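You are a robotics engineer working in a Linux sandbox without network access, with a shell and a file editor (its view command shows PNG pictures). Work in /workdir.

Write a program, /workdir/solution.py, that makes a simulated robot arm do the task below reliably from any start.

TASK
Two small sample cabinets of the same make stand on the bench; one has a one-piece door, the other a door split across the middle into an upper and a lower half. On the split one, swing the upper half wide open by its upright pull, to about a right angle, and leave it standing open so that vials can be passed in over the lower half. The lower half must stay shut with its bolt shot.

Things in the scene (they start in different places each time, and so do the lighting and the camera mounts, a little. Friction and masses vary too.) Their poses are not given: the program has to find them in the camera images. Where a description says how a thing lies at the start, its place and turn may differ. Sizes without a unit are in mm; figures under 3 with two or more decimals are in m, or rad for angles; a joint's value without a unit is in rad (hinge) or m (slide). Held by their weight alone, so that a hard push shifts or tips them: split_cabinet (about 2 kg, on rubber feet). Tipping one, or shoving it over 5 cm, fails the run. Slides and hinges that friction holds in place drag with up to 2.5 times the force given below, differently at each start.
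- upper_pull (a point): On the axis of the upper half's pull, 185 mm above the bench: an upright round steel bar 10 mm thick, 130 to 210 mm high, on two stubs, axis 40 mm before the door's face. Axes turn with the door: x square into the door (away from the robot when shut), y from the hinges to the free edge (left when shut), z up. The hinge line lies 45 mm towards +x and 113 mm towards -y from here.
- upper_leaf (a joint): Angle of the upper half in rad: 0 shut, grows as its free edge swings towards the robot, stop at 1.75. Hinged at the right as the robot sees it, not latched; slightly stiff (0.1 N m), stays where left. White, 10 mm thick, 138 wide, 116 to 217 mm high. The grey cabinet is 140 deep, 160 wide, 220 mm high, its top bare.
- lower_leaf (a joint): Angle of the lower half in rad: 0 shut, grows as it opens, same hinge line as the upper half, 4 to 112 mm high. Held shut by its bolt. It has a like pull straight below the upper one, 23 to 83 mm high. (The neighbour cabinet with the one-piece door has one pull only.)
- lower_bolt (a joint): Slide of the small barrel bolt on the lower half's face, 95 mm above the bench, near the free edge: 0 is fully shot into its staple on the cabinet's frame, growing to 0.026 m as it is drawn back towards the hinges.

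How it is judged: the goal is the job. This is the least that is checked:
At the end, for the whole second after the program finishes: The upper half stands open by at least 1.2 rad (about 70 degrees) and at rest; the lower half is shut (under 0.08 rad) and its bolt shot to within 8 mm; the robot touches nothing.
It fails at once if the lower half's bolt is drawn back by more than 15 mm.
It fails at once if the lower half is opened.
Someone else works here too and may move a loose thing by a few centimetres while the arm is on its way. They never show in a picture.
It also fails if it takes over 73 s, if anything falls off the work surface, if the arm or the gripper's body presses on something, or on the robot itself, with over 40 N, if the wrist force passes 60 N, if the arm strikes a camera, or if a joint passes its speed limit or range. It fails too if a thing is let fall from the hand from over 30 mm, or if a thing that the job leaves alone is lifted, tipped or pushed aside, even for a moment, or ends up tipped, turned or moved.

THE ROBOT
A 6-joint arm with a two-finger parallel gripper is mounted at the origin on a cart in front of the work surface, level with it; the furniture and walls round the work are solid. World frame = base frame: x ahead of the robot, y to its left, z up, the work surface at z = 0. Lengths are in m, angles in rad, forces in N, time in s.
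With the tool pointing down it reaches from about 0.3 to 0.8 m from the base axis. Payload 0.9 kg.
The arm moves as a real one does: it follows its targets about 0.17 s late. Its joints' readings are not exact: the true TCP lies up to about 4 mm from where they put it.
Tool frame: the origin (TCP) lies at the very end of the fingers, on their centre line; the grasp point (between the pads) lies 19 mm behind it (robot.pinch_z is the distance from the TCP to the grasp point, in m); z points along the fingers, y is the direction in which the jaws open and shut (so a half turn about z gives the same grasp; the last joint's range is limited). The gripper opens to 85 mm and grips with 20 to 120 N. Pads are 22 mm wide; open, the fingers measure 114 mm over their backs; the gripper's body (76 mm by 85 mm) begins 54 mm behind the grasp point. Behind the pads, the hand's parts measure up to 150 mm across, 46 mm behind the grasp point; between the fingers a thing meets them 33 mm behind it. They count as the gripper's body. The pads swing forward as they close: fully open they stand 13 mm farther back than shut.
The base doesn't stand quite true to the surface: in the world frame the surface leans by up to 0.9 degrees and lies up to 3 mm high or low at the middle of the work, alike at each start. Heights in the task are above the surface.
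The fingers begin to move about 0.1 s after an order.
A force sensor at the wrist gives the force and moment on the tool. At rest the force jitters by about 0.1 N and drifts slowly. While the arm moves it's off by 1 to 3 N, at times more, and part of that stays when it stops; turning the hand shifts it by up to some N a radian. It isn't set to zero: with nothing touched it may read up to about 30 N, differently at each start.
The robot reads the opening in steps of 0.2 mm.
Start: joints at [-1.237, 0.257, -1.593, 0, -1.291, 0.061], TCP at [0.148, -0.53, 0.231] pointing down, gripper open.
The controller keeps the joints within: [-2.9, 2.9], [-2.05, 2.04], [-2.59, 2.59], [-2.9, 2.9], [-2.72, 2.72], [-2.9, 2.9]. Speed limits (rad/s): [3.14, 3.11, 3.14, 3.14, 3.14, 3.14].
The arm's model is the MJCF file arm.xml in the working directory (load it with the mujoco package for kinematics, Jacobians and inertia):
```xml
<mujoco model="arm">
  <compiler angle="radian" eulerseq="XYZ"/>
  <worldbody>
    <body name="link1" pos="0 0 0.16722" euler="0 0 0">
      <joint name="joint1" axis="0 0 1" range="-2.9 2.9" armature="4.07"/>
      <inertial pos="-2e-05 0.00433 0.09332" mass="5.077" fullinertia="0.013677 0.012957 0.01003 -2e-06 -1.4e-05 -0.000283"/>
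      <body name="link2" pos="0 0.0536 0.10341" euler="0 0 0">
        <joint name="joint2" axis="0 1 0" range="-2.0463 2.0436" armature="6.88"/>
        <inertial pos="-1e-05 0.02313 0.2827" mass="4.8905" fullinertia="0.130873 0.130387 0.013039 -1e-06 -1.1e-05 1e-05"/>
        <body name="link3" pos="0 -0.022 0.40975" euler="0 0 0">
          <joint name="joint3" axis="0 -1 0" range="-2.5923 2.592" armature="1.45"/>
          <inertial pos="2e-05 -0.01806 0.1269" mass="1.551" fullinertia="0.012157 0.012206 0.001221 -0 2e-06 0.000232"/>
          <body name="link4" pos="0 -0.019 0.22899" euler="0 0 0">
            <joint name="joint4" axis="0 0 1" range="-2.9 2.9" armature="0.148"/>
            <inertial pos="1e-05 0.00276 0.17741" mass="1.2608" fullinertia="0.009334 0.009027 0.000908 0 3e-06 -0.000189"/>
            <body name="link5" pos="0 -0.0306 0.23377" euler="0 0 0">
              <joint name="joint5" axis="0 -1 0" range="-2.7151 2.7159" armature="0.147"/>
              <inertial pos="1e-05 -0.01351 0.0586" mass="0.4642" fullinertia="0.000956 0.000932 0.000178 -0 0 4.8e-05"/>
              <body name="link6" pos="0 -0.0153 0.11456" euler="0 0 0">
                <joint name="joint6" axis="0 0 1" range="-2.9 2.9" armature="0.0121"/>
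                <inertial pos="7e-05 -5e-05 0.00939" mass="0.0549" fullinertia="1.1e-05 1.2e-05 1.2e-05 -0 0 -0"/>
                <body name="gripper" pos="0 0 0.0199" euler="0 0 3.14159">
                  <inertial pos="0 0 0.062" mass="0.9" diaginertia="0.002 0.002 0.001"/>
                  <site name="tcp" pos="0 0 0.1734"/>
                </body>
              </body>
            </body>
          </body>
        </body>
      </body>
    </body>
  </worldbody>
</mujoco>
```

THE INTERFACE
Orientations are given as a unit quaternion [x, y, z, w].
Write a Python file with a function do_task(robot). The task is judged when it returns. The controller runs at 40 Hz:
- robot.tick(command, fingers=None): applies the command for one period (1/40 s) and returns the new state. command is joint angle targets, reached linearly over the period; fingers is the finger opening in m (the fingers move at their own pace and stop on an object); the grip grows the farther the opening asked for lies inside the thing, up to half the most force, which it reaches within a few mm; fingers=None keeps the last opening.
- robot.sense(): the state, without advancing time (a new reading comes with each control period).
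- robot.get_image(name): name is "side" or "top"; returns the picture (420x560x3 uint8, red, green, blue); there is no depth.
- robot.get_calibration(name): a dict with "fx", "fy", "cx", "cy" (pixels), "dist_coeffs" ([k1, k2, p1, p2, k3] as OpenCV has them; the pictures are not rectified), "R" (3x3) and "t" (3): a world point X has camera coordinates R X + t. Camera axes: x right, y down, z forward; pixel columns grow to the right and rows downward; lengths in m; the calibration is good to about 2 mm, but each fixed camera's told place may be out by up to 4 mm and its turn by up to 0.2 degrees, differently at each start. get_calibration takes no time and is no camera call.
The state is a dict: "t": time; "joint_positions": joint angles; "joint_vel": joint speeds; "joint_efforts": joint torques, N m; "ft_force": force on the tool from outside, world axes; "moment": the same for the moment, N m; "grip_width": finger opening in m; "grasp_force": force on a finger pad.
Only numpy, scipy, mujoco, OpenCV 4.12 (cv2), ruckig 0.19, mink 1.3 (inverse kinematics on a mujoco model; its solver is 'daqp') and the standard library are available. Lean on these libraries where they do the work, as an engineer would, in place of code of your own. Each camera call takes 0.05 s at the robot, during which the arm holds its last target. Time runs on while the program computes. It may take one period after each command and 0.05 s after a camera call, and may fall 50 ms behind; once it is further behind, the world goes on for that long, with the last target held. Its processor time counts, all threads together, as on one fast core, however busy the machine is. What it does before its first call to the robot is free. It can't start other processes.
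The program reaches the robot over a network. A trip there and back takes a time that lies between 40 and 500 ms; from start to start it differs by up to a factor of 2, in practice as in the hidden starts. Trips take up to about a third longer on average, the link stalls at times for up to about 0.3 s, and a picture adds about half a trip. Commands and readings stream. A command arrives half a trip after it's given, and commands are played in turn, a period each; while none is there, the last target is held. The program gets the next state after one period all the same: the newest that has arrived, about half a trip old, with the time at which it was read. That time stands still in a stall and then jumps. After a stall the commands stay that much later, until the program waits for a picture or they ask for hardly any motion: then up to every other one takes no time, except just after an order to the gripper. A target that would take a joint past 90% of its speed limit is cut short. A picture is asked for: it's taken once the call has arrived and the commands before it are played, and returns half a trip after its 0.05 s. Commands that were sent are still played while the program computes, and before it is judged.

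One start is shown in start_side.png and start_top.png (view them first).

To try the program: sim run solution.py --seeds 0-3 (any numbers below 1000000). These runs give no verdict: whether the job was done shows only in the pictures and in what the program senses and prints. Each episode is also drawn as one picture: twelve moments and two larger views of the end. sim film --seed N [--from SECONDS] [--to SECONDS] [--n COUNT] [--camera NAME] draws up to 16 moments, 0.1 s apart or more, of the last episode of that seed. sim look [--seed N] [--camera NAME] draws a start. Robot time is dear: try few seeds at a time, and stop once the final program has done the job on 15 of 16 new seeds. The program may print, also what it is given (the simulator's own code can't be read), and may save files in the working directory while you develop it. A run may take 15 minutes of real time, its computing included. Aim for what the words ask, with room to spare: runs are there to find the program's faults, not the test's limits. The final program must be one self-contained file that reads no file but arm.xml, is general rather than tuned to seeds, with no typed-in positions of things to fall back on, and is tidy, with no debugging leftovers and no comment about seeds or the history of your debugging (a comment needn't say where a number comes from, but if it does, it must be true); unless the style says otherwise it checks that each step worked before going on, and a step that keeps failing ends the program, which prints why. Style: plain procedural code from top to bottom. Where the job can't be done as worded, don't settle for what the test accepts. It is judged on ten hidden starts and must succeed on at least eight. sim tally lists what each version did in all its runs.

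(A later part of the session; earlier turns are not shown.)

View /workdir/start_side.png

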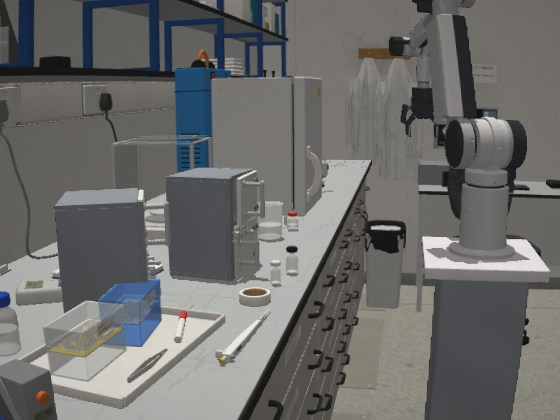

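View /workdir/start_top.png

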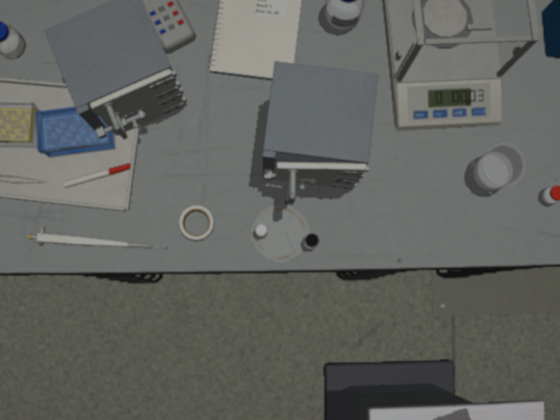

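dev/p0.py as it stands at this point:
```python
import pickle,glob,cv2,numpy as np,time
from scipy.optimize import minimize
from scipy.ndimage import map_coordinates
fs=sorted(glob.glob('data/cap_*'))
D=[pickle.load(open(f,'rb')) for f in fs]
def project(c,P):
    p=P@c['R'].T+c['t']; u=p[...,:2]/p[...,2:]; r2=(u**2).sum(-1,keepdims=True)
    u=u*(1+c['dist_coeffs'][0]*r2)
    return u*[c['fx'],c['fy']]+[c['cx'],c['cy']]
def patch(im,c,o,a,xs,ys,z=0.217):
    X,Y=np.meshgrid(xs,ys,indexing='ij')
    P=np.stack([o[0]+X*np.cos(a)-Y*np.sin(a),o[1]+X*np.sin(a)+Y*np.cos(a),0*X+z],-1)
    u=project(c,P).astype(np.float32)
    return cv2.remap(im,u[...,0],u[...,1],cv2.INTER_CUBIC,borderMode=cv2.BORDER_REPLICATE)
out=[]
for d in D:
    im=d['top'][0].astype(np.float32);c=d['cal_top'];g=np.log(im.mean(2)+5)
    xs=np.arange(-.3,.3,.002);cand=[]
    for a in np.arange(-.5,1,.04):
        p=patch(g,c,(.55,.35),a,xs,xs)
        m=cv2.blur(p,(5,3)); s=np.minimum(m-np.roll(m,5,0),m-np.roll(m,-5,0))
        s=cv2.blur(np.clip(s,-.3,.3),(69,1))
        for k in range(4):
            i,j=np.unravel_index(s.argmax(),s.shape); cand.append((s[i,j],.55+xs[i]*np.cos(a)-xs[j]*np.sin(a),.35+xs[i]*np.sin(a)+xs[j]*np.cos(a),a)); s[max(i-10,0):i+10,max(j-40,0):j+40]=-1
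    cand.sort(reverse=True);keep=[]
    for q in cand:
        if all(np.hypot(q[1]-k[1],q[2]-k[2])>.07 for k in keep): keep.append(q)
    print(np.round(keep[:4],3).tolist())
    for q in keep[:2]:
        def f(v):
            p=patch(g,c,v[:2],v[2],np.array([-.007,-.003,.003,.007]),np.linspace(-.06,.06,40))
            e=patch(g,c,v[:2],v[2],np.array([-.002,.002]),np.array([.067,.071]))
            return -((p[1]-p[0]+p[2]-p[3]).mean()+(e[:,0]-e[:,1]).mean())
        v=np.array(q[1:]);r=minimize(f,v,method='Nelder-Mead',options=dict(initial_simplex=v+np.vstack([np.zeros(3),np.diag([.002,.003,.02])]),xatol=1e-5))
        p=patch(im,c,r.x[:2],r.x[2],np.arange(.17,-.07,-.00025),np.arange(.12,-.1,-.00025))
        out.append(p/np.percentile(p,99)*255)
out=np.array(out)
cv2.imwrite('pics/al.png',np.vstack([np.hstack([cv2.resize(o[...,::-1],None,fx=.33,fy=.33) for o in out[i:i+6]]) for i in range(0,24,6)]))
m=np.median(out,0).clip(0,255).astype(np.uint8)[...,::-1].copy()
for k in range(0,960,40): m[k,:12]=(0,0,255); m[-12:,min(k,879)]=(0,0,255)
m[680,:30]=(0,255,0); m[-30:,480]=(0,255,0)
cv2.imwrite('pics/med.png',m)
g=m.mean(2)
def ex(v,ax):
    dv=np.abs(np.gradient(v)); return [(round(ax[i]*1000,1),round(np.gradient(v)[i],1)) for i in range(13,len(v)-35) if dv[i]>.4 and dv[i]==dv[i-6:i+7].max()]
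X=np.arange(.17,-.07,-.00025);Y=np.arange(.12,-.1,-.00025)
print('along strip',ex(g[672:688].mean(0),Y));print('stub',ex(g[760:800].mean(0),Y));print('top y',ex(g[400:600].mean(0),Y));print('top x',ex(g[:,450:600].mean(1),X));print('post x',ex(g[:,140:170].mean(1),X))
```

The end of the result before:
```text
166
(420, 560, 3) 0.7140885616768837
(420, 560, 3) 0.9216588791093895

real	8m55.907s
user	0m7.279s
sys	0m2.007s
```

```bash
cd /workdir; cat > dev/calib.py <<'E'
import pickle,glob,cv2,numpy as np
from scipy.optimize import least_squares
fs=sorted(glob.glob('data/cap_*'))
D=[pickle.load(open(f,'rb')) for f in fs]
def prep(im):
    g=np.log(im.mean(2).astype(np.float32)+8); g=g-cv2.GaussianBlur(g,(0,0),6); return np.clip(128+g*200,0,255).astype(np.uint8)
out={}
for n in('top','side'):
    c0=D[2]['cal_'+n];K=np.array([[c0['fx'],0,c0['cx']],[0,c0['fy'],c0['cy']],[0,0,1]]);dc=c0['dist_coeffs']
    ref=prep(D[2][n][0]);p0=cv2.goodFeaturesToTrack(ref,600,.02,6)
    def track(im):
        g=prep(im);sh,_=cv2.phaseCorrelate(ref.astype(np.float32),g.astype(np.float32))
        p=(p0+np.float32(sh)).copy()
        p,st,e=cv2.calcOpticalFlowPyrLK(ref,g,p0,p,winSize=(15,15),maxLevel=2,flags=cv2.OPTFLOW_USE_INITIAL_FLOW)
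        return p[:,0],(st[:,0]>0)&(e[:,0]<16)
    T=[track(d[n][0]) for d in D];X=np.full((len(p0),3),np.nan)
    Rs=np.array([d['cal_'+n]['R'] for d in D]);ts=np.array([d['cal_'+n]['t'] for d in D])
    for i in range(len(p0)):
        ok=np.array([t[1][i] for t in T])
        if ok.sum()<9: continue
        u=cv2.undistortPoints(np.array([t[0][i] for t in T])[:,None],K,dc)[:,0]
        x0=c0['R'].T@(np.r_[u[2],1]*1.5-c0['t'])
        def f(x):
            p=Rs@x+ts;return ((p[:,:2]/p[:,2:]-u)[ok]*K[0,0]).ravel()
        r=least_squares(f,x0,loss='soft_l1')
        if np.sqrt((r.fun**2).mean())<2.2: X[i]=r.x
    print(n,np.isfinite(X[:,0]).sum())
    for f in glob.glob(f'looks/*_{n}.png'):
        im=cv2.imread(f)[...,::-1].copy();p,ok=track(im);ok&=np.isfinite(X[:,0])
        s,rv,tv,inl=cv2.solvePnPRansac(X[ok],p[ok].astype(float),K,dc,cv2.Rodrigues(c0['R'])[0],c0['t'].reshape(3,1).copy(),True,300,1.5)
        if not s or len(inl)<25: print('bad',f);continue
        d=out.setdefault(int(f[6:].split('_')[0]),{});d[n]=[im];d['cal_'+n]=dict(c0,R=cv2.Rodrigues(rv)[0],t=tv[:,0])
out={k:v for k,v in out.items() if len(v)==4}
for s,i in((1,3),(2,4),(3,0)):
  for n in('top','side'):
    P=np.array([.5,.3,.2]);a=out[s]['cal_'+n];b=D[i]['cal_'+n];print(s,n,np.round(1000*(a['R']@P+a['t']-b['R']@P-b['t']),1))
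pickle.dump({k:v for k,v in out.items() if k>=100},open('data/looks.pkl','wb'));print(len(out))
E
python dev/calib.py
```

```text
top 18
bad looks/163_top.png
bad looks/118_top.png
bad looks/175_top.png
bad looks/111_top.png
bad looks/124_top.png
bad looks/162_top.png
bad looks/100_top.png
bad looks/164_top.png
bad looks/161_top.png
bad looks/101_top.png
bad looks/172_top.png
bad looks/140_top.png
bad looks/108_top.png
bad looks/158_top.png
bad looks/116_top.png
bad looks/109_top.png
bad looks/144_top.png
bad looks/157_top.png
bad looks/179_top.png
bad looks/1_top.png
bad looks/160_top.png
bad looks/127_top.png
bad looks/136_top.png
bad looks/115_top.png
bad looks/134_top.png
bad looks/152_top.png
bad looks/169_top.png
bad looks/139_top.png
bad looks/147_top.png
bad looks/159_top.png
bad looks/153_top.png
bad looks/165_top.png
bad looks/166_top.png
bad looks/174_top.png
bad looks/167_top.png
bad looks/141_top.png
bad looks/106_top.png
bad looks/104_top.png
bad looks/154_top.png
bad looks/110_top.png
bad looks/173_top.png
bad looks/142_top.png
bad looks/178_top.png
bad looks/129_top.png
bad looks/132_top.png
bad looks/107_top.png
bad looks/155_top.png
bad looks/112_top.png
bad looks/177_top.png
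bad looks/123_top.png
bad looks/149_top.png
bad looks/119_top.png
bad looks/113_top.png
bad looks/135_top.png
bad looks/131_top.png
bad looks/2_top.png
bad looks/130_top.png
bad looks/176_top.png
bad looks/138_top.png
bad looks/121_top.png
bad looks/128_top.png
bad looks/125_top.png
bad looks/137_top.png
bad looks/126_top.png
bad looks/133_top.png
bad looks/3_top.png
bad looks/122_top.png
bad looks/120_top.png
bad looks/168_top.png
bad looks/150_top.png
bad looks/143_top.png
bad looks/156_top.png
bad looks/114_top.png
bad looks/103_top.png
bad looks/146_top.png
bad looks/102_top.png
bad looks/151_top.png
bad looks/148_top.png
bad looks/117_top.png
bad looks/170_top.png
bad looks/105_top.png
bad looks/145_top.png
bad looks/171_top.png
side 144
Traceback (most recent call last):
  File "/workdir/dev/calib.py", line 36, in <module>
    P=np.array([.5,.3,.2]);a=out[s]['cal_'+n];b=D[i]['cal_'+n];print(s,n,np.round(1000*(a['R']@P+a['t']-b['R']@P-b['t']),1))
                             ~~~^^^
KeyError: 1
```

```bash
cd /workdir; python - <<'E'
s=open('dev/calib.py').read()
s=s.replace("""        g=prep(im);sh,_=cv2.phaseCorrelate(ref.astype(np.float32),g.astype(np.float32))
        p=(p0+np.float32(sh)).copy()
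""","""        g=prep(im);S=cv2.SIFT_create();k0,d0=S.detectAndCompute(ref,None);k1,d1=S.detectAndCompute(g,None)
        m=[a for a,b in cv2.BFMatcher().knnMatch(d0,d1,k=2) if a.distance<.8*b.distance]
        A,_=cv2.estimateAffinePartial2D(np.float32([k0[a.queryIdx].pt for a in m]),np.float32([k1[a.trainIdx].pt for a in m]),ransacReprojThreshold=4)
        p=cv2.transform(p0,A).astype(np.float32)
""").replace("e[:,0]<16","e[:,0]<24").replace("ok.sum()<9","ok.sum()<8").replace("<2.2","<3").replace("len(inl)<25","len(inl)<15")
open('dev/calib.py','w').write(s)
E
python dev/calib.py | tail -20
```

```text
top 87
side 392
1 top [-4.2  3.2  1.3]
1 side [ 2.  -1.7  0.8]
2 top [-1.3 -2.8 -1.4]
2 side [-3.7  5.4  0.1]
3 top [ 2.8  0.3 -1. ]
3 side [ 1.7 -5.1 -1.5]
83
```

```bash
cd /workdir; cat > dev/vision.py <<'E'
import cv2
import numpy as np
from scipy.optimize import minimize

# Cabinet geometry, in frames with their origin on the hinge line: x into the
# door, y towards the free edge. A cabinet's pose is the array
# [hinge x, hinge y, heading of the body, heading of the (upper) door].
TOP_Z = 0.218
LEAF_HALF, LEAF_WIDTH = 0.005, 0.138
BODY_FRONT, BODY_BACK, BODY_WIDTH = 0.007, 0.147, 0.160
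PULL = np.array([-0.045, 0.113])
PULL_RADIUS = 0.005
UPPER_PULL_Z, LOWER_PULL_Z = (0.130, 0.210), (0.023, 0.083)


# ---------------------------------------------------------------- geometry

def turn(angle):
    c, s = np.cos(angle), np.sin(angle)
    return np.array([[c, -s], [s, c]])


def place(origin, heading, points, z=TOP_Z):
    """World positions of points (..., 2) given in a turned frame, at height z."""
    xy = np.asarray(points) @ turn(heading).T + origin[:2]
    return np.concatenate([xy, np.broadcast_to(z, xy.shape[:-1])[..., None]], -1)


def grid(xs, ys):
    return np.stack(np.meshgrid(xs, ys, indexing="ij"), -1)


def camera_centre(cal):
    return -np.asarray(cal["R"]).T @ cal["t"]


def project(cal, points):
    k1, k2, p1, p2, k3 = cal["dist_coeffs"]
    p = points @ np.asarray(cal["R"]).T + cal["t"]
    x, y = p[..., 0] / p[..., 2], p[..., 1] / p[..., 2]
    r2 = x * x + y * y
    gain = 1 + r2 * (k1 + r2 * (k2 + r2 * k3))
    u = x * gain + 2 * p1 * x * y + p2 * (r2 + 2 * x * x)
    v = y * gain + 2 * p2 * x * y + p1 * (r2 + 2 * y * y)
    return np.stack([cal["fx"] * u + cal["cx"], cal["fy"] * v + cal["cy"]], -1)


# ------------------------------------------------------------------ vision

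def log_picture(image):
    """Log of the picture, so that differences are contrasts whatever the light."""
    return np.log(image.astype(np.float32) + 8)


def sample(picture, pixels):
    return cv2.remap(picture, pixels.astype(np.float32), None, cv2.INTER_LINEAR,
                     borderMode=cv2.BORDER_REPLICATE)


def edge_probes(*edges, gap=0.0017):
    """Pairs of points just inside and outside edges (start, end, outward normal, count)."""
    pairs = [np.linspace(a, b, n) + gap * np.array([-1, 1])[:, None, None] * normal
             for a, b, normal, n in edges]
    return np.concatenate(pairs, 1)


LEAF_PROBES = edge_probes(
    ((LEAF_HALF, 0.008), (LEAF_HALF, 0.134), (1, 0), 32),
    ((-LEAF_HALF, 0.008), (-LEAF_HALF, 0.134), (-1, 0), 32),
    ((-0.003, LEAF_WIDTH), (0.003, LEAF_WIDTH), (0, 1), 10))
BODY_PROBES = edge_probes(
    ((BODY_BACK, 0.004), (BODY_BACK, 0.156), (1, 0), 32),
    ((0.010, BODY_WIDTH), (0.144, BODY_WIDTH), (0, 1), 32),
    ((0.010, 0), (0.144, 0), (0, -1), 32))
BODY_INSIDE = grid(np.linspace(0.016, 0.140, 16), np.linspace(0.008, 0.152, 18))


def leaf_match(top, cal, hinge, heading):
    """How well (up to 1) a door's white top edge fits the top picture."""
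    inside, outside = sample(top, project(cal, place(hinge, heading, LEAF_PROBES))).mean(-1)
    return np.tanh((inside - outside) / 0.4).mean()


def body_match(top, cal, hinge, heading):
    """How well (up to 1) the outline of a cabinet's top fits the top picture."""
    inside, outside = sample(top, project(cal, place(hinge, heading, BODY_PROBES)))
    step = np.linalg.norm(inside - outside, axis=-1)
    return (step / (step + 0.1)).mean()


def bareness(top, cal, pose):
    """Share of a cabinet's top that is free of edges."""
    patch = sample(top, project(cal, place(pose, pose[2], BODY_INSIDE)))
    return np.mean([(np.abs(np.diff(patch, axis=k)).max(-1) < 0.04).mean() for k in (0, 1)])


def white_strips(top, cal, centre, radius, headings, count):
    """The best (hinge, heading) guesses for door edges round a point."""
    cell = 0.0025
    axis = np.arange(-radius, radius, cell)
    plan = sample(top.mean(-1), project(cal, place(centre, 0, grid(axis, axis))))
    middle = (len(axis) - 1) / 2
    best, best_heading = np.full(plan.shape, -1, np.float32), np.zeros(plan.shape)
    for heading in headings:
        warp = cv2.getRotationMatrix2D((middle, middle), -np.degrees(heading), 1)
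        band = cv2.blur(cv2.warpAffine(plan, warp, plan.shape, borderMode=cv2.BORDER_REPLICATE), (3, 3))
        ridge = band - np.maximum(np.roll(band, 4, 0), np.roll(band, -4, 0))
        score = cv2.blur(np.tanh(ridge / 0.3), (round(LEAF_WIDTH / cell), 1))
        score = cv2.warpAffine(score, warp, plan.shape, flags=cv2.INTER_LINEAR | cv2.WARP_INVERSE_MAP)
        best_heading[score > best] = heading
        best = np.maximum(best, score)
    guesses = []
    for _ in range(count):
        i, j = np.unravel_index(best.argmax(), best.shape)
        if best[i, j] < 0.2:
            break
        heading = best_heading[i, j]
        guesses.append((centre[:2] + axis[[i, j]] - turn(heading) @ [0, LEAF_WIDTH / 2], heading))
        cv2.circle(best, (int(j), int(i)), round(0.05 / cell), -1, -1)
    return guesses


def climb(score, start, steps):
    """Local maximum of a score near a start."""
    simplex = start + np.vstack([np.zeros(len(steps)), np.diag(steps)])
    return minimize(lambda v: -score(v), start, method="Nelder-Mead",
                    options=dict(initial_simplex=simplex, xatol=1e-4, fatol=1e-3, maxfev=200)).x


def fit_cabinet(top, cal, hinge, heading, widest):
    """Pose and quality of the cabinet behind a door edge, which is open by at most `widest`."""
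    slides = [hinge + turn(heading) @ [0, s] for s in np.arange(-0.012, 0.0121, 0.002)]
    hinge = max(slides, key=lambda h: leaf_match(top, cal, h, heading))
    leaf = climb(lambda v: leaf_match(top, cal, v, v[2]), np.r_[hinge, heading], [0.002, 0.002, 0.02])
    yaw = max(leaf[2] - np.arange(-0.02, widest, 0.012), key=lambda a: body_match(top, cal, leaf, a))
    pose = climb(lambda v: 2 * leaf_match(top, cal, v, v[3]) + body_match(top, cal, v, v[2]),
                 np.r_[leaf[:2], yaw, leaf[2]], [0.001, 0.001, 0.01, 0.01])
    quality = leaf_match(top, cal, pose, pose[3]) * body_match(top, cal, pose, pose[2]) * bareness(top, cal, pose) ** 2
    return pose, quality


def find_cabinets(top, cal, centre, radius, headings, widest, count):
    """Poses of the cabinets round a point, the clearest first."""
    fits = [fit_cabinet(top, cal, hinge, heading, widest)
            for hinge, heading in white_strips(top, cal, centre, radius, headings, count)]
    poses = []
    for pose, quality in sorted(fits, key=lambda fit: -fit[1]):
        if DEBUG: print("   ", pose.round(3), round(quality, 3), round(bareness(top, cal, pose),2))
        if quality > MIN_QUALITY and all(np.linalg.norm(pose[:2] - p[:2]) > 0.1 for p in poses):
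            poses.append(pose)
    return poses

DEBUG=False
MIN_QUALITY=0.0
E
cat > dev/t1.py <<'E'
import sys;sys.path.insert(0,'dev')
import vision as V,pickle,glob,numpy as np,cv2,time
cv2.setNumThreads(1)
D=[pickle.load(open(f,'rb')) for f in sorted(glob.glob('data/cap_*'))]
L=pickle.load(open('data/looks.pkl','rb'));D+=[L[k] for k in sorted(L)]
R=[]
for k,d in enumerate(D):
    t=time.time();top=V.log_picture(d['top'][0]);cal=d['cal_top']
    c=V.camera_centre(cal);ax=cal['R'][2];c=c+ax*(V.TOP_Z-c[2])/ax[2]
    fits=[V.fit_cabinet(top,cal,h,a,.7) for h,a in V.white_strips(top,cal,c,.42,np.arange(-.8,1.3,.04),8)]
    fits.sort(key=lambda f:-f[1]);R.append([f[0] for f in fits[:2]])
    print(k,round(time.time()-t,2),np.round([f[1] for f in fits[:4]],2),*[(np.round(f[0][:3],3).tolist(),round(float(f[0][3]-f[0][2]),3)) for f in fits[:2]])
pickle.dump(R,open('data/poses.pkl','wb'))
E
python dev/t1.py
```

```text
0 0.48 [0.65 0.49 0.49 0.14] ([0.554, 0.384, 0.417], 0.025) ([0.524, 0.136, -0.131], -0.0)
1 0.46 [0.67 0.66 0.65 0.18] ([0.65, 0.46, 0.175], -0.006) ([0.579, 0.18, 0.488], 0.115)
2 0.43 [0.69 0.64 0.64 0.19] ([0.562, 0.35, -0.108], 0.101) ([0.588, 0.119, 0.171], -0.003)
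3 0.45 [0.67 0.67 0.67 0.25] ([0.547, 0.15, -0.027], -0.013) ([0.547, 0.15, -0.028], -0.012)
4 0.33 [0.65 0.64 0.63 0.23] ([0.517, 0.143, -0.069], 0.159) ([0.517, 0.143, -0.067], 0.158)
5 0.27 [0.62 0.49 0.49 0.15] ([0.581, 0.218, 0.282], 0.236) ([0.661, 0.472, 0.013], -0.005)
6 0.27 [0.46 0.46 0.38 0.38] ([0.487, 0.205, 0.408], 0.034) ([0.487, 0.205, 0.408], 0.034)
7 0.27 [0.67 0.61 0.22 0.19] ([0.537, 0.357, -0.108], 0.113) ([0.571, 0.133, 0.133], 0.001)
8 0.29 [0.6  0.6  0.52 0.15] ([0.567, 0.13, 0.206], 0.129) ([0.567, 0.13, 0.206], 0.131)
9 0.27 [0.6  0.6  0.51 0.19] ([0.524, 0.17, -0.172], -0.004) ([0.524, 0.17, -0.172], -0.003)
10 0.29 [0.61 0.61 0.61 0.61] ([0.561, 0.162, 0.204], 0.234) ([0.561, 0.163, 0.205], 0.235)
11 0.28 [0.69 0.69 0.6  0.6 ] ([0.505, 0.374, -0.115], -0.005) ([0.506, 0.374, -0.114], -0.006)
12 0.28 [0.59 0.48 0.48 0.14] ([0.459, 0.15, -0.083], 0.047) ([0.587, 0.33, 0.17], -0.009)
13 0.28 [0.55 0.55 0.5  0.07] ([0.531, 0.386, 0.278], 0.044) ([0.531, 0.386, 0.278], 0.045)
14 0.29 [0.53 0.53 0.53 0.53] ([0.568, 0.369, 0.121], -0.003) ([0.436, 0.197, -0.349], 0.052)
15 0.3 [0.65 0.65 0.58 0.57] ([0.542, 0.364, 0.468], 0.112) ([0.543, 0.364, 0.469], 0.113)
16 0.28 [0.61 0.61 0.56 0.16] ([0.57, 0.144, 0.162], 0.194) ([0.57, 0.144, 0.162], 0.194)
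17 0.29 [0.58 0.58 0.4  0.4 ] ([0.512, 0.155, 0.371], 0.069) ([0.512, 0.155, 0.37], 0.07)
18 0.28 [0.53 0.53 0.41 0.15] ([0.521, 0.353, 0.027], 0.012) ([0.521, 0.353, 0.028], 0.013)
19 0.26 [0.5  0.5  0.46 0.1 ] ([0.615, 0.403, 0.497], 0.001) ([0.615, 0.403, 0.497], 0.001)
20 0.27 [0.61 0.51 0.13 0.12] ([0.633, 0.421, 0.343], -0.008) ([0.462, 0.149, -0.011], 0.137)
21 0.28 [0.61 0.57 0.57 0.16] ([0.553, 0.143, -0.008], -0.001) ([0.552, 0.376, 0.1], 0.243)
22 0.28 [0.62 0.58 0.57 0.23] ([0.533, 0.35, 0.352], 0.102) ([0.549, 0.16, -0.106], -0.005)
23 0.28 [0.54 0.49 0.12 0.09] ([0.447, 0.04, -0.143], 0.033) ([0.554, 0.32, 0.255], -0.009)
24 0.42 [0.65 0.64 0.47 0.16] ([0.662, 0.466, 0.26], -0.004) ([0.662, 0.466, 0.262], -0.004)
25 0.29 [0.47 0.46 0.15 0.09] ([0.512, 0.334, -0.196], -0.002) ([0.427, 0.092, -0.274], 0.183)
26 0.3 [0.52 0.52 0.5  0.5 ] ([0.563, 0.126, 0.015], -0.011) ([0.563, 0.126, 0.004], 0.001)
27 0.34 [0.71 0.71 0.6  0.6 ] ([0.558, 0.334, -0.048], 0.103) ([0.558, 0.334, -0.048], 0.103)
28 0.3 [0.48 0.48 0.39 0.39] ([0.513, 0.185, 0.373], 0.125) ([0.513, 0.185, 0.374], 0.125)
29 0.3 [0.58 0.57 0.57 0.12] ([0.543, 0.386, -0.182], -0.001) ([0.481, 0.14, -0.401], 0.133)
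30 0.28 [0.49 0.47 0.13 0.12] ([0.522, 0.158, -0.015], -0.001) ([0.521, 0.369, -0.296], 0.213)
31 0.28 [0.67 0.55 0.55 0.22] ([0.539, 0.361, -0.313], -0.008) ([0.447, 0.168, -0.368], 0.239)
32 0.37 [0.62 0.52 0.52 0.13] ([0.553, 0.394, -0.24], -0.005) ([0.473, 0.102, -0.126], 0.157)
33 0.45 [0.55 0.55 0.38 0.38] ([0.46, 0.199, -0.15], -0.003) ([0.46, 0.199, -0.15], -0.003)
34 0.46 [0.58 0.5  0.5  0.15] ([0.521, 0.338, -0.439], -0.009) ([0.442, 0.043, -0.218], 0.227)
35 0.42 [0.65 0.54 0.54 0.18] ([0.574, 0.128, 0.063], -0.006) ([0.462, 0.38, -0.414], 0.21)
36 0.28 [0.68 0.68 0.61 0.18] ([0.531, 0.373, -0.102], 0.076) ([0.531, 0.373, -0.104], 0.077)
37 0.28 [0.62 0.62 0.53 0.22] ([0.522, 0.1, 0.232], 0.026) ([0.522, 0.1, 0.232], 0.026)
38 0.28 [0.64 0.64 0.59 0.59] ([0.496, 0.187, 0.44], 0.024) ([0.496, 0.187, 0.439], 0.025)
39 0.27 [0.58 0.58 0.54 0.54] ([0.657, 0.434, 0.33], -0.003) ([0.657, 0.434, 0.33], -0.003)
40 0.27 [0.61 0.61 0.59 0.59] ([0.572, 0.123, 0.138], -0.001) ([0.572, 0.123, 0.14], -0.003)
41 0.28 [0.55 0.55 0.55 0.16] ([0.542, 0.133, -0.039], -0.02) ([0.532, 0.322, 0.053], 0.059)
42 0.27 [0.63 0.52 0.52 0.16] ([0.514, 0.298, -0.427], -0.005) ([0.449, 0.081, -0.249], 0.005)
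43 0.29 [0.6  0.56 0.56 0.12] ([0.563, 0.391, -0.222], -0.007) ([0.467, 0.121, -0.191], 0.22)
44 0.28 [0.65 0.65 0.57 0.17] ([0.48, 0.377, -0.017], 0.056) ([0.48, 0.377, -0.017], 0.056)
45 0.28 [0.5  0.5  0.5  0.45] ([0.537, 0.253, -0.063], 0.137) ([0.537, 0.253, -0.064], 0.138)
46 0.28 [0.62 0.62 0.51 0.51] ([0.565, 0.132, 0.137], -0.004) ([0.565, 0.132, 0.139], -0.006)
47 0.28 [0.67 0.67 0.62 0.62] ([0.538, 0.345, -0.313], -0.006) ([0.538, 0.345, -0.313], -0.005)
48 0.27 [0.64 0.64 0.5  0.17] ([0.569, 0.373, 0.089], 0.003) ([0.569, 0.374, 0.088], 0.003)
49 0.27 [0.65 0.65 0.41 0.41] ([0.5, 0.406, -0.161], -0.004) ([0.5, 0.406, -0.157], -0.007)
50 0.28 [0.52 0.52 0.36 0.36] ([0.504, 0.207, 0.344], 0.159) ([0.504, 0.207, 0.347], 0.156)
51 0.28 [0.67 0.67 0.62 0.62] ([0.646, 0.479, -0.05], -0.006) ([0.647, 0.479, -0.048], -0.007)
52 0.3 [0.64 0.52 0.52 0.52] ([0.536, 0.362, -0.296], -0.007) ([0.479, 0.152, -0.201], 0.231)
53 0.31 [0.62 0.61 0.61 0.48] ([0.552, 0.359, 0.125], 0.176) ([0.552, 0.359, 0.124], 0.178)
54 0.27 [0.67 0.55 0.21 0.21] ([0.473, 0.398, 0.183], 0.1) ([0.415, 0.051, 0.019], -0.007)
55 0.33 [0.54 0.45 0.45 0.12] ([0.555, 0.441, -0.358], 0.004) ([0.496, 0.16, 0.033], 0.027)
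56 0.36 [0.67 0.63 0.63 0.18] ([0.488, 0.4, -0.168], 0.032) ([0.577, 0.116, 0.134], -0.007)
57 0.37 [0.58 0.42 0.42 0.18] ([0.536, 0.354, -0.157], -0.004) ([0.448, 0.169, -0.225], 0.226)
58 0.33 [0.49 0.49 0.48 0.48] ([0.574, 0.343, 0.15], -0.014) ([0.575, 0.343, 0.151], -0.015)
59 0.28 [0.56 0.51 0.51 0.13] ([0.57, 0.406, 0.338], 0.023) ([0.549, 0.149, -0.029], 0.0)
60 0.28 [0.73 0.6  0.6  0.37] ([0.503, 0.396, -0.016], 0.144) ([0.537, 0.177, -0.169], -0.005)
61 0.27 [0.55 0.5  0.13 0.11] ([0.43, 0.069, -0.069], 0.108) ([0.524, 0.344, -0.048], 0.0)
62 0.27 [0.56 0.56 0.45 0.44] ([0.521, 0.206, 0.163], 0.077) ([0.522, 0.206, 0.163], 0.078)
63 0.26 [0.45 0.44 0.09 0.07] ([0.465, 0.312, -0.285], 0.098) ([0.413, -0.004, -0.016], -0.016)
64 0.26 [0.41 0.39 0.39 0.1 ] ([0.466, 0.138, -0.25], -0.003) ([0.485, 0.336, -0.228], 0.17)
65 0.27 [0.54 0.54 0.37 0.16] ([0.474, 0.23, 0.142], 0.01) ([0.474, 0.229, 0.143], 0.01)
66 0.28 [0.51 0.51 0.45 0.12] ([0.542, 0.143, -0.05], 0.039) ([0.542, 0.143, -0.05], 0.039)
67 0.32 [0.61 0.61 0.5  0.33] ([0.44, 0.221, 0.091], 0.074) ([0.44, 0.221, 0.091], 0.074)
68 0.34 [0.46 0.46 0.45 0.16] ([0.45, 0.01, 0.136], -0.016) ([0.45, 0.01, 0.136], -0.016)
69 0.41 [0.73 0.73 0.67 0.67] ([0.533, 0.387, -0.11], 0.148) ([0.533, 0.387, -0.108], 0.148)
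70 0.39 [0.62 0.6  0.22 0.18] ([0.582, 0.136, 0.426], -0.006) ([0.522, 0.396, 0.107], 0.202)
71 0.39 [0.71 0.71 0.69 0.69] ([0.512, 0.361, 0.187], 0.078) ([0.512, 0.361, 0.187], 0.078)
72 0.4 [0.5  0.5  0.46 0.13] ([0.562, 0.359, 0.501], 0.115) ([0.562, 0.359, 0.503], 0.115)
73 0.37 [0.63 0.63 0.63 0.56] ([0.528, 0.314, -0.202], 0.117) ([0.528, 0.314, -0.203], 0.118)
74 0.36 [0.6  0.6  0.52 0.19] ([0.562, 0.373, 0.44], 0.127) ([0.562, 0.373, 0.44], 0.129)
75 0.29 [0.69 0.61 0.61 0.6 ] ([0.56, 0.37, -0.088], -0.01) ([0.582, 0.119, 0.462], 0.21)
76 0.29 [0.59 0.59 0.53 0.13] ([0.472, 0.06, 0.153], 0.015) ([0.472, 0.06, 0.154], 0.015)
77 0.32 [0.56 0.56 0.56 0.13] ([0.661, 0.438, 0.288], -0.005) ([0.661, 0.438, 0.288], -0.004)
78 0.29 [0.58 0.58 0.56 0.56] ([0.435, 0.008, -0.056], -0.014) ([0.435, 0.009, -0.056], -0.013)
79 0.29 [0.54 0.52 0.52 0.16] ([0.672, 0.471, 0.162], -0.003) ([0.491, 0.223, -0.28], 0.077)
80 0.31 [0.68 0.68 0.64 0.64] ([0.469, 0.104, -0.008], 0.094) ([0.468, 0.104, -0.009], 0.094)
81 0.51 [0.57 0.46 0.46 0.12] ([0.444, 0.107, -0.001], 0.025) ([0.528, 0.35, 0.151], -0.002)
82 0.52 [0.61 0.61 0.59 0.59] ([0.441, 0.114, -0.414], -0.003) ([0.441, 0.114, -0.414], -0.003)
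83 0.49 [0.5  0.5  0.42 0.21] ([0.494, 0.241, 0.409], 0.144) ([0.494, 0.241, 0.407], 0.144)
84 0.53 [0.67 0.67 0.5  0.26] ([0.551, 0.142, 0.104], -0.01) ([0.551, 0.142, 0.103], -0.009)
85 0.44 [0.55 0.55 0.42 0.14] ([0.461, 0.039, 0.046], -0.002) ([0.461, 0.039, 0.045], -0.0)
86 0.49 [0.63 0.63 0.63 0.63] ([0.55, 0.321, 0.306], 0.162) ([0.55, 0.321, 0.307], 0.161)
87 0.51 [0.66 0.66 0.63 0.63] ([0.46, 0.345, -0.126], 0.067) ([0.46, 0.345, -0.128], 0.067)
88 0.52 [0.59 0.59 0.17 0.12] ([0.514, 0.393, -0.255], -0.001) ([0.49, 0.142, 0.131], 0.176)
89 0.31 [0.58 0.58 0.54 0.54] ([0.461, 0.057, 0.286], -0.01) ([0.461, 0.057, 0.285], -0.009)
90 0.27 [0.61 0.61 0.48 0.48] ([0.47, 0.014, -0.057], 0.004) ([0.47, 0.014, -0.056], 0.004)
91 0.25 [0.61 0.54 0.54 0.13] ([0.539, 0.4, 0.187], -0.008) ([0.529, 0.232, -0.112], 0.239)
```

```bash
cd /workdir; python - <<'E'
s=open('dev/vision.py').read()
s=s.replace("""        cv2.circle(best, (int(j), int(i)), round(0.05 / cell), -1, -1)
""","""        ends = np.array([i, j]) + np.outer([-0.1, 0.1], turn(heading)[:, 1]) / cell
        cv2.line(best, *ends[:, ::-1].astype(int).tolist(), -1, 9)
""").replace("MIN_QUALITY=0.0","MIN_QUALITY=0.27")
open('dev/vision.py','w').write(s)
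E
cat > dev/t1.py <<'E'
import sys;sys.path.insert(0,'dev')
import vision as V,pickle,glob,numpy as np,cv2,time
cv2.setNumThreads(1)
D=[pickle.load(open(f,'rb')) for f in sorted(glob.glob('data/cap_*'))]
L=pickle.load(open('data/looks.pkl','rb'));D+=[L[k] for k in sorted(L)]
R=[];ims=[];tops=[];V.MIN_QUALITY=0;Q=[]
for k,d in enumerate(D):
    t=time.time();top=V.log_picture(d['top'][0]);cal=d['cal_top']
    c=V.camera_centre(cal);ax=cal['R'][2];c=c+ax*(V.TOP_Z-c[2])/ax[2]
    P=V.find_cabinets(top,cal,c,.42,np.arange(-.8,1.3,.04),.7,6)
    q=[V.leaf_match(top, cal, p, p[3]) * V.body_match(top, cal, p, p[2]) * V.bareness(top, cal, p) ** 2 for p in P]+[0];Q.append(q[:3])
    P=sorted(P[:2],key=lambda p:-p[1]);R.append(P)
    im=d['top'][0][...,::-1].copy();row=[]
    for p in P:
        for h,pts in((p[2],[(.007,0),(.147,0),(.147,.16),(.007,.16)]),(p[3],[(0,0),(0,.138),(0,.113),(-.045,.113),(0,.113)])):
            cv2.polylines(im,[(V.project(cal,V.place(p,h,pts))*16).astype(np.int32)],True,(0,0,255),1,cv2.LINE_AA,4)
        g=V.grid(np.arange(.23,0,-.001),np.arange(.015,-.07,-.001))
        W=V.place(p,p[2],np.stack([g[...,1],0*g[...,1]+.113],-1),g[...,0])
        a=V.sample(d['side'][0][...,::-1].copy(),V.project(d['cal_side'],W));a=np.clip(a*(230/np.percentile(a,99)),0,255).astype(np.uint8)
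        cv2.putText(a,'%d %.2f'%(k,p[3]-p[2]),(2,12),0,.42,(0,0,255));row.append(a)
    tops.append(cv2.resize(im[:280,40:480],None,fx=.55,fy=.55,interpolation=cv2.INTER_AREA));ims.append(np.pad(np.hstack(row),((0,4),(0,8),(0,0))))
Q=np.array(Q);print(np.sort(Q[:,1])[:6],np.sort(Q[:,2])[-6:])
pickle.dump(R,open('data/poses.pkl','wb'))
def tile(I,n): I=I+[I[0]*0]*(-len(I)%n);return np.vstack([np.hstack(I[i:i+n]) for i in range(0,len(I),n)])
cv2.imwrite('pics/tops.png',tile(tops,8));cv2.imwrite('pics/pulls.png',tile(ims,12))
E
python dev/t1.py
```

View /workdir/pics/tops.png

View /workdir/pics/pulls.png

```text
[0.36464238 0.37280053 0.37627712 0.3793028  0.38839987 0.38952959] [0.12743059 0.12844207 0.12872221 0.13556147 0.13874384 0.13906363]
```

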